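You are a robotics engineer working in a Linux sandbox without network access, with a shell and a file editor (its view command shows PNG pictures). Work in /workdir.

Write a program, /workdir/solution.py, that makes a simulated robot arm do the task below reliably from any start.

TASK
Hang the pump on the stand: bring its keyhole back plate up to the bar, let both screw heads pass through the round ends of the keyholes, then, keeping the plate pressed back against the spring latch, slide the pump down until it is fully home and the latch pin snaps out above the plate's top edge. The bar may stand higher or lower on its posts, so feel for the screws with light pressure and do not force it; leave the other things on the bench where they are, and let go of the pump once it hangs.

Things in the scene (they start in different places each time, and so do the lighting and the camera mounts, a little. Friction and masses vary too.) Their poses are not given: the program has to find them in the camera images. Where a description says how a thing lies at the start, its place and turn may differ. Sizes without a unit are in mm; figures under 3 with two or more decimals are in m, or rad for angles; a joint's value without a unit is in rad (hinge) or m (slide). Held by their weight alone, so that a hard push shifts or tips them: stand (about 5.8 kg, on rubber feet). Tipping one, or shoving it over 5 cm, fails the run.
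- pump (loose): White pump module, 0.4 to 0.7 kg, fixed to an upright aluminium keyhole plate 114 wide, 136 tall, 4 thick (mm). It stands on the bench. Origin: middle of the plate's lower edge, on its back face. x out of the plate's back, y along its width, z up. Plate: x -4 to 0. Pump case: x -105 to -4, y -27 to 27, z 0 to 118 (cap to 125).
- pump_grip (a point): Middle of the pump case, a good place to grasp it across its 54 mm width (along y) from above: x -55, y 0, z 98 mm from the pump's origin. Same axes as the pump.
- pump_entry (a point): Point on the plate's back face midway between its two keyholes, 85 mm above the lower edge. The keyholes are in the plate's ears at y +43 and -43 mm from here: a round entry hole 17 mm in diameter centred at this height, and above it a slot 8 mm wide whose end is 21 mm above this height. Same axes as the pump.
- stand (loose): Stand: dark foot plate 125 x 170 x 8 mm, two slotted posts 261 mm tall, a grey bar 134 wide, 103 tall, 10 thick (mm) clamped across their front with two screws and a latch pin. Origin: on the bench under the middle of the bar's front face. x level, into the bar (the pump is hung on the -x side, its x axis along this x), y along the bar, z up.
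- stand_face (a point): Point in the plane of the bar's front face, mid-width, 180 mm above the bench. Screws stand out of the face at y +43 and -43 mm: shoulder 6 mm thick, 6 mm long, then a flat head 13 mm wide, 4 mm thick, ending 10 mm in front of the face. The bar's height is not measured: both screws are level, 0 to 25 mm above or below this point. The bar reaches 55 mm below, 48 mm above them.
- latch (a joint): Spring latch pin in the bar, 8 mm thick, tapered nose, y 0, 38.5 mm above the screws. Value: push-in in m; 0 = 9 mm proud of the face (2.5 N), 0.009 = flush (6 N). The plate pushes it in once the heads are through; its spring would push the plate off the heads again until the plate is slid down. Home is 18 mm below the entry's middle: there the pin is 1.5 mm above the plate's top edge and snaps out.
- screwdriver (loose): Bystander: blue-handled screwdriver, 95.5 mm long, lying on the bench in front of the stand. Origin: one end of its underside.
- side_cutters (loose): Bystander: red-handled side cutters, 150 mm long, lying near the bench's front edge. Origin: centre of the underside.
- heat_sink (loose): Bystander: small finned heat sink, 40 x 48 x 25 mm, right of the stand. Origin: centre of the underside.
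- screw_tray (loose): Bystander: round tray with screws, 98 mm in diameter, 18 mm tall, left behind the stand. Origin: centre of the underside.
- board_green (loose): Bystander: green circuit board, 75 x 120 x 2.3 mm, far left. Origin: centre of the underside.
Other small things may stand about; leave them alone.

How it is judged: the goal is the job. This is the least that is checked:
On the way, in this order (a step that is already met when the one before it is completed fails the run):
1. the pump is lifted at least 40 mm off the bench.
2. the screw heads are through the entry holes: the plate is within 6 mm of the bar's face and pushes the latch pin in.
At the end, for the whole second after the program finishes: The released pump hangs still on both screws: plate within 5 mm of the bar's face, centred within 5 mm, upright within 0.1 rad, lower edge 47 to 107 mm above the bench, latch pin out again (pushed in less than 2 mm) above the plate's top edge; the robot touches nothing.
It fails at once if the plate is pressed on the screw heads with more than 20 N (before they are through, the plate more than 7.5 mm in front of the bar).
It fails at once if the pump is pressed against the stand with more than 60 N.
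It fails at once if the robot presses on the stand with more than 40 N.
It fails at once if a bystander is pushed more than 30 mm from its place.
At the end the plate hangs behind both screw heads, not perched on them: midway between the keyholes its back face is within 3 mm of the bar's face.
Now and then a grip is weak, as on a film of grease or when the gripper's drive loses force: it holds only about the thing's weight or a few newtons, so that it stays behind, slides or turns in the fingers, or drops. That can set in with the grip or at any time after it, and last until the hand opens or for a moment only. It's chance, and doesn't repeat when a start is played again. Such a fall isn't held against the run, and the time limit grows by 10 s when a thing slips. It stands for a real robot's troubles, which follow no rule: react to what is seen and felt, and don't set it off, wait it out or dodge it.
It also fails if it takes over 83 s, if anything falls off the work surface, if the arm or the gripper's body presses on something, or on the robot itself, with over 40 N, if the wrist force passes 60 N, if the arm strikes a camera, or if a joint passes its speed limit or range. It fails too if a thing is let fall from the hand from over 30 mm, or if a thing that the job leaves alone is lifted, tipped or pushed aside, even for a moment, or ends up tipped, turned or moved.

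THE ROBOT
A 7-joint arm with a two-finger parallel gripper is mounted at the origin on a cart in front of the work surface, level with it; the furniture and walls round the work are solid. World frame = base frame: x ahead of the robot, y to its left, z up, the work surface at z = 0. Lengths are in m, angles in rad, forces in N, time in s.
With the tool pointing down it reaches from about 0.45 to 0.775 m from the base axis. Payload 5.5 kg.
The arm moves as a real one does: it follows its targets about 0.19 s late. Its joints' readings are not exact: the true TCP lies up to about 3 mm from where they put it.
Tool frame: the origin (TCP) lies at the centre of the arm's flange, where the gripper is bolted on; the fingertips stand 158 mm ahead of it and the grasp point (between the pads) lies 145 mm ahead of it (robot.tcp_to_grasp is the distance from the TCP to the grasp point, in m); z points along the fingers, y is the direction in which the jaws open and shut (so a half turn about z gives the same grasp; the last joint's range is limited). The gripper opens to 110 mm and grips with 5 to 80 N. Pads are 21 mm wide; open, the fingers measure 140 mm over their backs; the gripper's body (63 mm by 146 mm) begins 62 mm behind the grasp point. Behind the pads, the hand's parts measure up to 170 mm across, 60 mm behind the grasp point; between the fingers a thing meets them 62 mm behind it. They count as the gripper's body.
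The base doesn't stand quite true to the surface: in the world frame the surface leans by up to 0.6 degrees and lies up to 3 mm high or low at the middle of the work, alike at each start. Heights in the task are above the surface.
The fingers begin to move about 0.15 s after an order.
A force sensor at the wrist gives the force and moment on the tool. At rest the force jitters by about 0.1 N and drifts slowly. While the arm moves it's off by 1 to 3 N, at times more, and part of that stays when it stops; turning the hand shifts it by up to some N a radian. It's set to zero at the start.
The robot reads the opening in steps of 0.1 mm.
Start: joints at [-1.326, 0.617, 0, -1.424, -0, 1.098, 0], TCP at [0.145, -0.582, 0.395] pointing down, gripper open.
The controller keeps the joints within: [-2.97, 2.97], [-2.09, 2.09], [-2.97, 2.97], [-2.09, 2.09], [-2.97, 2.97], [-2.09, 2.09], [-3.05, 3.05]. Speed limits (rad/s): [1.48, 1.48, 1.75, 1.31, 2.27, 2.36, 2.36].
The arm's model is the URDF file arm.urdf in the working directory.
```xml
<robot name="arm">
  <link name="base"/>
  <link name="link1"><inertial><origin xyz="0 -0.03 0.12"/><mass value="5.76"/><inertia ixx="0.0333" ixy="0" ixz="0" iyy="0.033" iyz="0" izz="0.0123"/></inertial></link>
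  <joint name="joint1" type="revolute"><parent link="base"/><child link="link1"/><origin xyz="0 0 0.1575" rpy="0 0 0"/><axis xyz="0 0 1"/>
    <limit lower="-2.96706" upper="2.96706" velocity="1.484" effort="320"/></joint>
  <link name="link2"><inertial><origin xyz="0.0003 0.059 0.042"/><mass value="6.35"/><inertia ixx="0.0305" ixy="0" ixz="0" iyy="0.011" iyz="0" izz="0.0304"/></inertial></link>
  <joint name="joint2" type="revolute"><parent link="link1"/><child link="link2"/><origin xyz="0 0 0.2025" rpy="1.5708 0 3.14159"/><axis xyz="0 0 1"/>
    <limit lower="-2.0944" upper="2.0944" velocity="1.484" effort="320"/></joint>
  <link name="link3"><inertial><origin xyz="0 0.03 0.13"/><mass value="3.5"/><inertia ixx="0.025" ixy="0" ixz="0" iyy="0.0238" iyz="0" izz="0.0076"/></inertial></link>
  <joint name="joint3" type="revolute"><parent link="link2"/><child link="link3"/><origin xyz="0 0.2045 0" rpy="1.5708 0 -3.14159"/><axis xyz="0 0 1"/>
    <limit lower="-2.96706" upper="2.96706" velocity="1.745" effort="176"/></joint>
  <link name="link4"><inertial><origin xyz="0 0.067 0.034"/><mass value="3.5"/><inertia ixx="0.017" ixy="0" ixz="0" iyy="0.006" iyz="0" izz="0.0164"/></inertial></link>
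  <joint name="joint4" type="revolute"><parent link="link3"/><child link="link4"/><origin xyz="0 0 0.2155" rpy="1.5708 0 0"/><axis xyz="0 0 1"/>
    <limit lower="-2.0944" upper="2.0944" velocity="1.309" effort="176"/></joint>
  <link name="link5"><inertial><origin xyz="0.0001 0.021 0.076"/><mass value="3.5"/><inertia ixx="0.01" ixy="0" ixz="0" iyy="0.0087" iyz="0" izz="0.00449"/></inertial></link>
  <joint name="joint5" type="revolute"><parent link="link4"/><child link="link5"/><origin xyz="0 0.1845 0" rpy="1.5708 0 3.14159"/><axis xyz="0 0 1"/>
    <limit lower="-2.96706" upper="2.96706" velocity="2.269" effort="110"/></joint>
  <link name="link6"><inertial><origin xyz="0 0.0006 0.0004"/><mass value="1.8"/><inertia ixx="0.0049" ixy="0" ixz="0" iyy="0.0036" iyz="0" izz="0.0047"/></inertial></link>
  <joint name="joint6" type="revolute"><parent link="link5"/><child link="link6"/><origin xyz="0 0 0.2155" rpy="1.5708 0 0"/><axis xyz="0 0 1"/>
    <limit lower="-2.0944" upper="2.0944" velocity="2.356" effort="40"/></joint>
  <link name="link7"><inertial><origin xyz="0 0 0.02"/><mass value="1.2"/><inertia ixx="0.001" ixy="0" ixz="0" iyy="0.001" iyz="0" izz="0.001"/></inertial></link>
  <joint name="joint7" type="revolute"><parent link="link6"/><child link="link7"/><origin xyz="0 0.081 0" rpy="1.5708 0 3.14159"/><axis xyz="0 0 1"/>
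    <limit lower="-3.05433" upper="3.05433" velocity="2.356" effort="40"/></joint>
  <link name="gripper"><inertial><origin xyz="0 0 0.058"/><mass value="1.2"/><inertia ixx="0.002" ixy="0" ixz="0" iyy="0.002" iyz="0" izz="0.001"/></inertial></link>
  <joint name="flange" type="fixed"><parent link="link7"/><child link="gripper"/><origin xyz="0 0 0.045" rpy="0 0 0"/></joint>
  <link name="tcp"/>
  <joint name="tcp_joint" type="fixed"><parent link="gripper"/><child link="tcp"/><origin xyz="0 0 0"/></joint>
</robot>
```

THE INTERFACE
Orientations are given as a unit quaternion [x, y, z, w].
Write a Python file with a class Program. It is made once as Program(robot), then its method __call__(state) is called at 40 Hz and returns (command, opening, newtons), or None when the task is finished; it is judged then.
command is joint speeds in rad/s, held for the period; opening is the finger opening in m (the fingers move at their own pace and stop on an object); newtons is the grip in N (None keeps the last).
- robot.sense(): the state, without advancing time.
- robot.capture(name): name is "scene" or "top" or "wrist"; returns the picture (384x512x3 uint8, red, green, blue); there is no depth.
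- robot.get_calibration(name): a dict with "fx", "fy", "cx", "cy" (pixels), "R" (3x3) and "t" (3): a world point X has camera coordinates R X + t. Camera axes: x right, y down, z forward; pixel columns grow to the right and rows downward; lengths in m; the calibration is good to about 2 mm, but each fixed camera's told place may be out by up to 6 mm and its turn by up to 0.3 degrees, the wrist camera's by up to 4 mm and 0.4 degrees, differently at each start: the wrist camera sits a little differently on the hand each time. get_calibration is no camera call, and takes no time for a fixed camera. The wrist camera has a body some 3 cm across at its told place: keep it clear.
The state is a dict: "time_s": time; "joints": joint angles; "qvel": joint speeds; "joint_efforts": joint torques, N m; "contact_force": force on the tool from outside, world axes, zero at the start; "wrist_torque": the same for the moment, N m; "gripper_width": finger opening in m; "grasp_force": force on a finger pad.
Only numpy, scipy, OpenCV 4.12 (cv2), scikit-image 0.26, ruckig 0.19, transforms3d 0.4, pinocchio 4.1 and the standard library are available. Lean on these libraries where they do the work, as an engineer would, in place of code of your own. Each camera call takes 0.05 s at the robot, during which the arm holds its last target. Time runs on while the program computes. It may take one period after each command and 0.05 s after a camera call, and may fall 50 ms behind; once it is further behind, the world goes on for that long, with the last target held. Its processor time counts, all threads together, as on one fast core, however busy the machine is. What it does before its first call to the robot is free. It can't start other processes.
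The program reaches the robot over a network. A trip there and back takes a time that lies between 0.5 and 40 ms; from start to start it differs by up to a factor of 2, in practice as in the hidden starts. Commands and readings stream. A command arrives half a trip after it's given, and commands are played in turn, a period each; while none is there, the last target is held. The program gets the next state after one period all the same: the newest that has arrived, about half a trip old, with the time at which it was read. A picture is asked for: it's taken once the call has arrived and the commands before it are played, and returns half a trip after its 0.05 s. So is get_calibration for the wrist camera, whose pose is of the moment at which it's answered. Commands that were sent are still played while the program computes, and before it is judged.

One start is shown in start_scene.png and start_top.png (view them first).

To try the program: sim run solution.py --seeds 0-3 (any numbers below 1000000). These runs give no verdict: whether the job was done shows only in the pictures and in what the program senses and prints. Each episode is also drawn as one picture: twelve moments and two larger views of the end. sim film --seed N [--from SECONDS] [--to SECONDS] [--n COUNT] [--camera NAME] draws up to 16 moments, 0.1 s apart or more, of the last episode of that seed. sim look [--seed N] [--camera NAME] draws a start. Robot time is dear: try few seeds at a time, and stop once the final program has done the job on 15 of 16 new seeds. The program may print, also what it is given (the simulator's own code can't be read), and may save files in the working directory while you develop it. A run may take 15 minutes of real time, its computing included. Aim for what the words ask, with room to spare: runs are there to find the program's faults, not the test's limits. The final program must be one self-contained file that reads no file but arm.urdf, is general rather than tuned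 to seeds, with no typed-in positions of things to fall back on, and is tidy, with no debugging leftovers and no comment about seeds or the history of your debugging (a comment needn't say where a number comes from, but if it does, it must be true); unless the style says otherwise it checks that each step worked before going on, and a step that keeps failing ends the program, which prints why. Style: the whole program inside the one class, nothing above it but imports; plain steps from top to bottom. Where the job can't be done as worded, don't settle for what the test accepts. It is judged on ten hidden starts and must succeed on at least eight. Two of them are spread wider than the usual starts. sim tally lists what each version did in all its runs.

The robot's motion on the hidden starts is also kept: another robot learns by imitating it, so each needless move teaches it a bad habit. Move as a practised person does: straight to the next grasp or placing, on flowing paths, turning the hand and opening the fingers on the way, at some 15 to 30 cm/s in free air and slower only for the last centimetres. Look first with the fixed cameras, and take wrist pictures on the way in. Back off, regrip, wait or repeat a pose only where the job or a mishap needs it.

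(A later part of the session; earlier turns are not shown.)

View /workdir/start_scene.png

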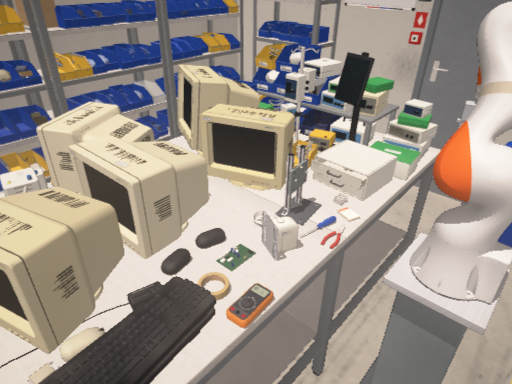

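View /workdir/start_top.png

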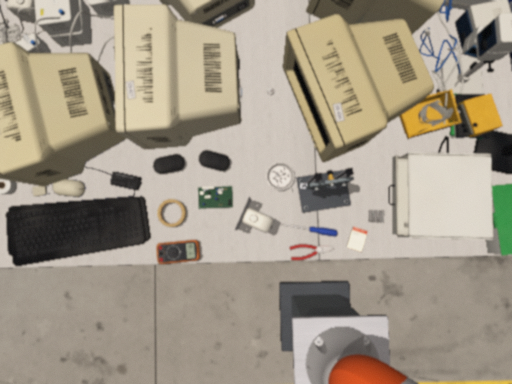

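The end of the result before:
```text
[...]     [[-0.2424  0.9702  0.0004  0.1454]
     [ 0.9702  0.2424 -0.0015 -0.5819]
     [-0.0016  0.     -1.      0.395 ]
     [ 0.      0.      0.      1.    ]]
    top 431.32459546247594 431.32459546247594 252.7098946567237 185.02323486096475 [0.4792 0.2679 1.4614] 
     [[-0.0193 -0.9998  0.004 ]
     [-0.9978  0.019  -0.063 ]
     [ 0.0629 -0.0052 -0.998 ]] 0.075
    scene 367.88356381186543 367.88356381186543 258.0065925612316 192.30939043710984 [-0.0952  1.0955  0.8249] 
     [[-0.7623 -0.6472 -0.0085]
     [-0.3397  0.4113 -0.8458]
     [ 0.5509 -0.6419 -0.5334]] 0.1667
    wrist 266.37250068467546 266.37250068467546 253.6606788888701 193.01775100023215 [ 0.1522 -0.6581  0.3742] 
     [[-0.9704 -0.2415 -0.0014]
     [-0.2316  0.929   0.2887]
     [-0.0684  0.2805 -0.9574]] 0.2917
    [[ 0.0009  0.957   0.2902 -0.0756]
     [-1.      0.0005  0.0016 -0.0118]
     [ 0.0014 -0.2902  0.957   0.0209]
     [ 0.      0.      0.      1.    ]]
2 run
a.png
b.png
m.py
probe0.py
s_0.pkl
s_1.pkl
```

```bash
cd /workdir; cat > dev/survey.py <<'E'
import numpy as np, pickle, time, os
import pinocchio as pin
from scipy.spatial.transform import Rotation as Rot
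class Program:
    def __init__(s, robot):
        s.r=robot; s.m=pin.buildModelFromUrdf('arm.urdf'); s.d=s.m.createData(); s.f=s.m.getFrameId('tcp')
        s.st=robot.sense(); s.q=np.array(s.st['joints']); s.g=s.run(); s.op=.11; s.pics=[]; s.log=[]
    def fk(s,q):
        pin.framesForwardKinematics(s.m,s.d,q); return s.d.oMf[s.f].homogeneous.copy()
    def ik(s,T,q):
        q=q.copy()
        for i in range(100):
            C=s.fk(q); e=np.r_[T[:3,3]-C[:3,3],pin.log3(T[:3,:3]@C[:3,:3].T)]
            J=pin.computeFrameJacobian(s.m,s.d,q,s.f,pin.LOCAL_WORLD_ALIGNED); J[:,2]=0
            dq=J.T@np.linalg.solve(J@J.T+1e-4*np.eye(6),e); q+=dq*min(1,.2/max(abs(dq).max(),1e-9))
        assert np.linalg.norm(e)<1e-3 and (abs(q)<s.m.upperPositionLimit-.02).all(),(e,q)
        return q
    def pose(s,p,yaw,tilt):
        T=np.eye(4); T[:3,:3]=Rot.from_euler('ZY',[yaw,np.pi-tilt]).as_matrix(); T[:3,3]=np.array(p)-.145*T[:3,2]; return T
    def go(s,p,yaw,tilt,dur,snaps=(),hold=20):
        q0=s.q.copy(); q1=s.ik(s.pose(p,yaw,tilt),q0); n=int(max(dur,abs(q1-q0).max()*1.9)*40)
        for i in range(1,n+1):
            u=i/n; q=q0+(q1-q0)*(10*u**3-15*u**4+6*u**5); v=(q-s.q)*40; s.q=q; yield v
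            if i in [int(n*a) for a in snaps]: s.snap()
        for i in range(hold): yield np.zeros(7)
        if hold: s.snap()
    def snap(s,n='wrist'):
        a=s.r.sense(); im=s.r.capture(n); b=s.r.sense()
        s.pics.append(dict(im=im,a=a,b=b,name=n))
    def run(s):
        s.cal={n:s.r.get_calibration(n) for n in ['top','scene','wrist']}; s.snap('top'); s.snap('scene')
        r=np.radians; sy=r(-13); S=np.array([.58,.128,0]); ex=np.array([np.cos(sy),np.sin(sy),0]); ey=np.array([-ex[1],ex[0],0]); z=np.array([0,0,1.])
        yield from s.go([.52,-.1,.36],r(10),r(20),2.5)
        yield from s.go(S-.06*ex+.33*z,sy,r(30),1.5)
        yield from s.go(S-.03*ex+.33*z,sy,r(0),1.5)
        yield from s.go(S-.03*ex+.12*ey+.33*z,sy-r(50),r(25),1.5,snaps=(.3,.5))
        py=r(-27); P=np.array([.504,.383,0])
        yield from s.go(P+.30*z,py,r(10),1.5,snaps=(.5,.75))
        yield from s.go(P+.20*z,py+r(90),r(0),2)
        yield from s.go(P+.19*z,py,r(10),2)
        yield from s.go(P+.098*z,py,r(10),1.5)
        s.op=.03
        for i in range(40): yield np.zeros(7)
        s.snap()
        yield from s.go(P+.195*z,py,r(10),1.5)
        yield from s.go(S-.12*ex+.195*z,sy,r(10),2.5)
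        yield from s.go(S-.095*ex+.195*z,sy,r(10),1)
        s.snap('top'); s.snap('scene')
        yield from s.go(S-.12*ex+.195*z,sy,r(10),1,hold=0)
        yield from s.go(P+.15*z,py,r(10),2,hold=0)
        yield from s.go(P+.1*z,py,r(10),1)
    def __call__(s,st):
        s.log.append((st,s.q.copy()))
        try: v=next(s.g)
        except (StopIteration,AssertionError) as e:
            print(repr(e)); pickle.dump(dict(pics=s.pics,log=s.log,cal=s.cal),open('dev/survey.pkl','wb')); return None
        return v,s.op,60
E
python - <<'E'
import sys; sys.path.insert(0,'dev')
import numpy as np, survey
class R:
    def sense(s): return dict(joints=[-1.326, 0.617, 0, -1.424, -0, 1.098, 0])
    def capture(s,n): return None
    def get_calibration(s,n): return None
p=survey.Program(R()); n=0
while p({}) is not None: n+=1
print(n/40)
E
```

```text
StopIteration()
35.0
```

```bash
cd /workdir; sim run dev/survey.py --seeds 0; cat > dev/show.py <<'E'
import pickle,cv2,numpy as np,sys
D=pickle.load(open(sys.argv[1],'rb'))
ims=[p['im'][:,:,::-1].copy() for p in D['pics']]
for i,(im,p) in enumerate(zip(ims,D['pics'])):
    cv2.imwrite(f'dev/p{i}.png',cv2.resize(im,None,fx=3,fy=3,interpolation=cv2.INTER_CUBIC))
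    cv2.putText(im,str(i),(5,20),0,.7,(0,0,255),2); print(i,p['name'],p['a']['time_s'],p['b']['time_s'],p['b']['gripper_width'],p['b']['contact_force'].round(2))
while len(ims)%4: ims.append(ims[0]*0)
cv2.imwrite('dev/a.png',np.vstack([np.hstack(ims[i:i+4]) for i in range(0,len(ims),4)]))
E
python dev/show.py dev/survey.pkl
```

View /workdir/dev/a.png

```text
seed 0: ran (38.12 s, 0.09 s of it while the program computed)
  peaks (forces smoothed over 0.04 s; joint_speed as a share of its limit): {'wrist_N': 6.03, 'joint_speed': 0.53}
  printed:
    StopIteration()
seed 0 drawn, picture: /workdir/pics/film_3_0.png
1 run
0 top 0.0167 0.0917 0.11045200000000001 [-0.08 -0.08  0.09]
1 scene 0.0917 0.175 0.11045200000000001 [0.01 0.06 0.04]
2 wrist 3.175 3.2583 0.110028 [-0.47 -0.31 -0.22]
3 wrist 6.6583 6.7333 0.110028 [-0.32 -0.25 -0.11]
4 wrist 8.7333 8.8167 0.110028 [-0.73 -0.17 -0.16]
5 wrist 9.5667 9.65 0.110028 [ 0.24 -1.02  0.27]
6 wrist 10.175 10.25 0.110028 [-1.78  0.25  0.03]
7 wrist 12.025 12.1083 0.110028 [ 0.02 -0.14 -0.23]
8 wrist 12.8583 12.9417 0.110028 [-0.18 -0.32 -0.23]
9 wrist 13.3167 13.3917 0.110028 [ 0.23  0.13 -0.44]
10 wrist 14.2667 14.35 0.110028 [-0.46 -0.12  0.07]
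11 wrist 18.075 18.1583 0.110028 [-0.64 -0.8   0.11]
12 wrist 21.9833 22.0583 0.110028 [-0.35  0.13  0.  ]
13 wrist 24.0583 24.1417 0.110028 [-0.48 -0.12  0.02]
14 wrist 25.1417 25.225 0.05353 [-0.46 -0.08 -0.04]
15 wrist 27.225 27.3 0.05353 [-0.3  -0.05 -5.54]
16 wrist 30.3 30.3833 0.05353 [-0.44  0.04 -5.54]
17 wrist 31.8833 31.9667 0.05353 [-0.64 -0.15 -5.33]
18 top 31.9667 32.0417 0.05353 [-0.47  0.01 -5.5 ]
19 scene 32.0417 32.125 0.05353 [-0.6   0.02 -5.16]
20 wrist 36.625 36.7083 0.05353 [-0.48  0.04 -5.42]
```

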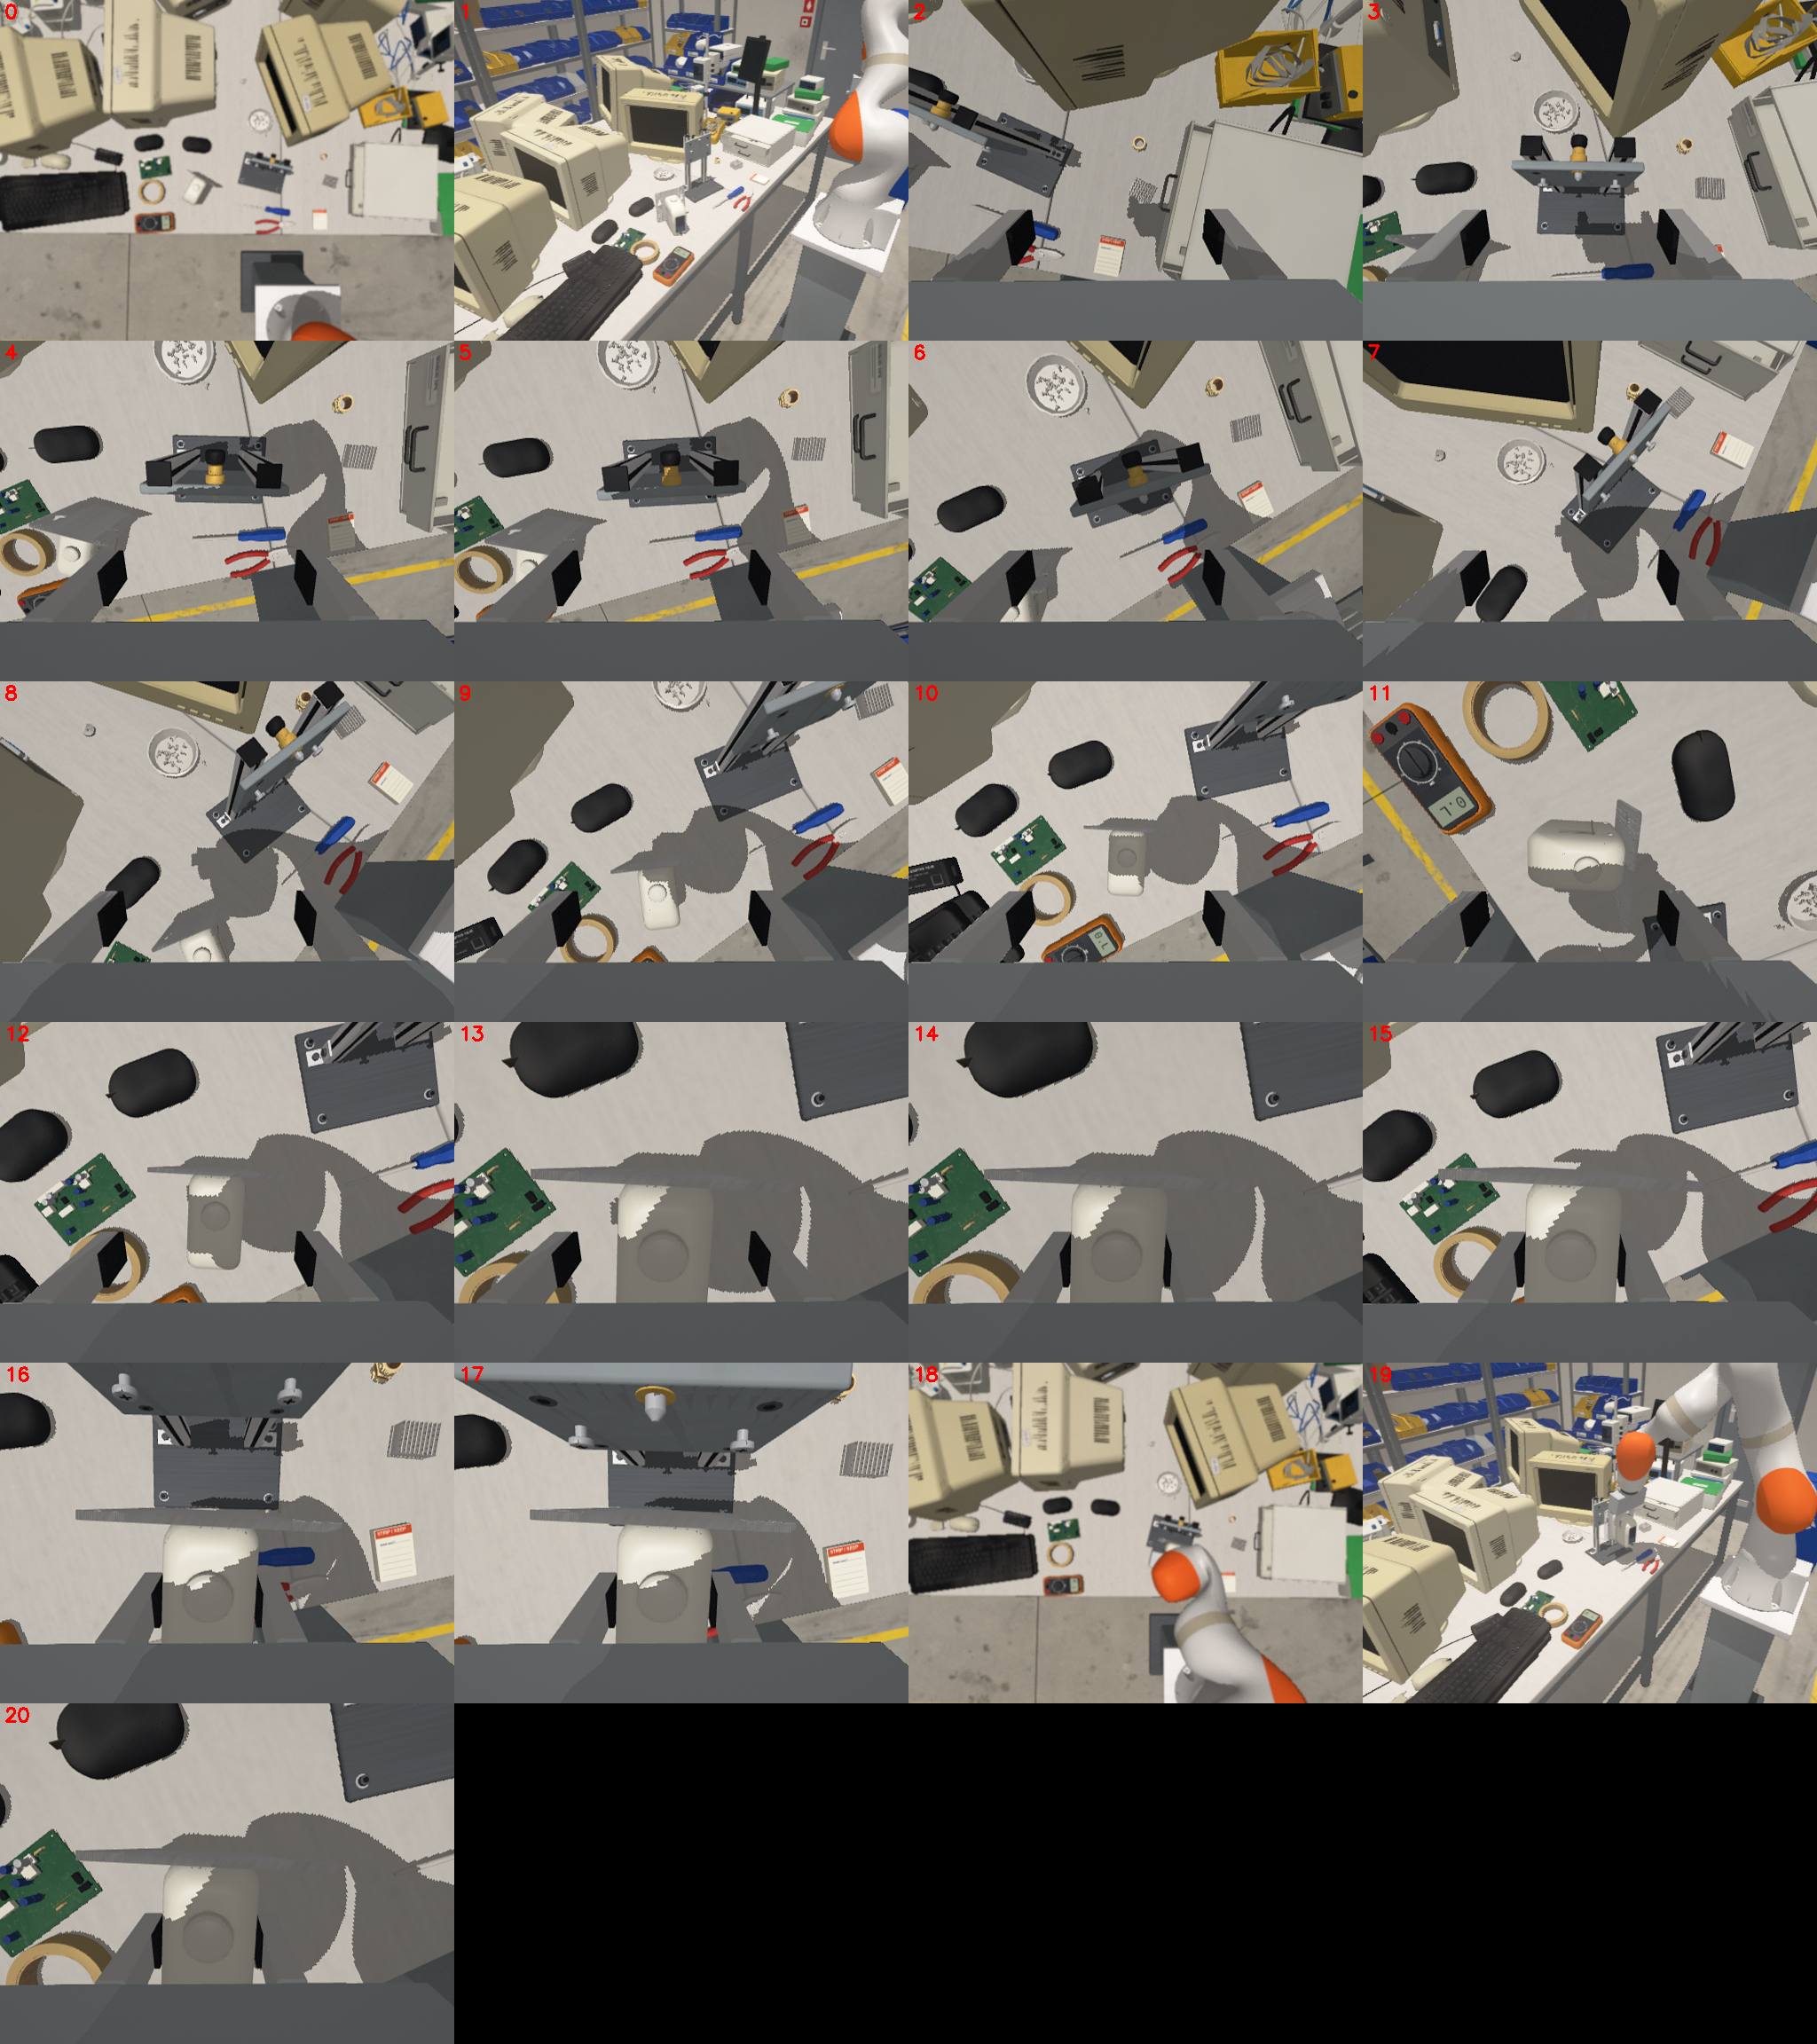

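View /workdir/dev/p17.png

View /workdir/dev/p11.png

View /workdir/dev/p3.png

View /workdir/dev/p12.png

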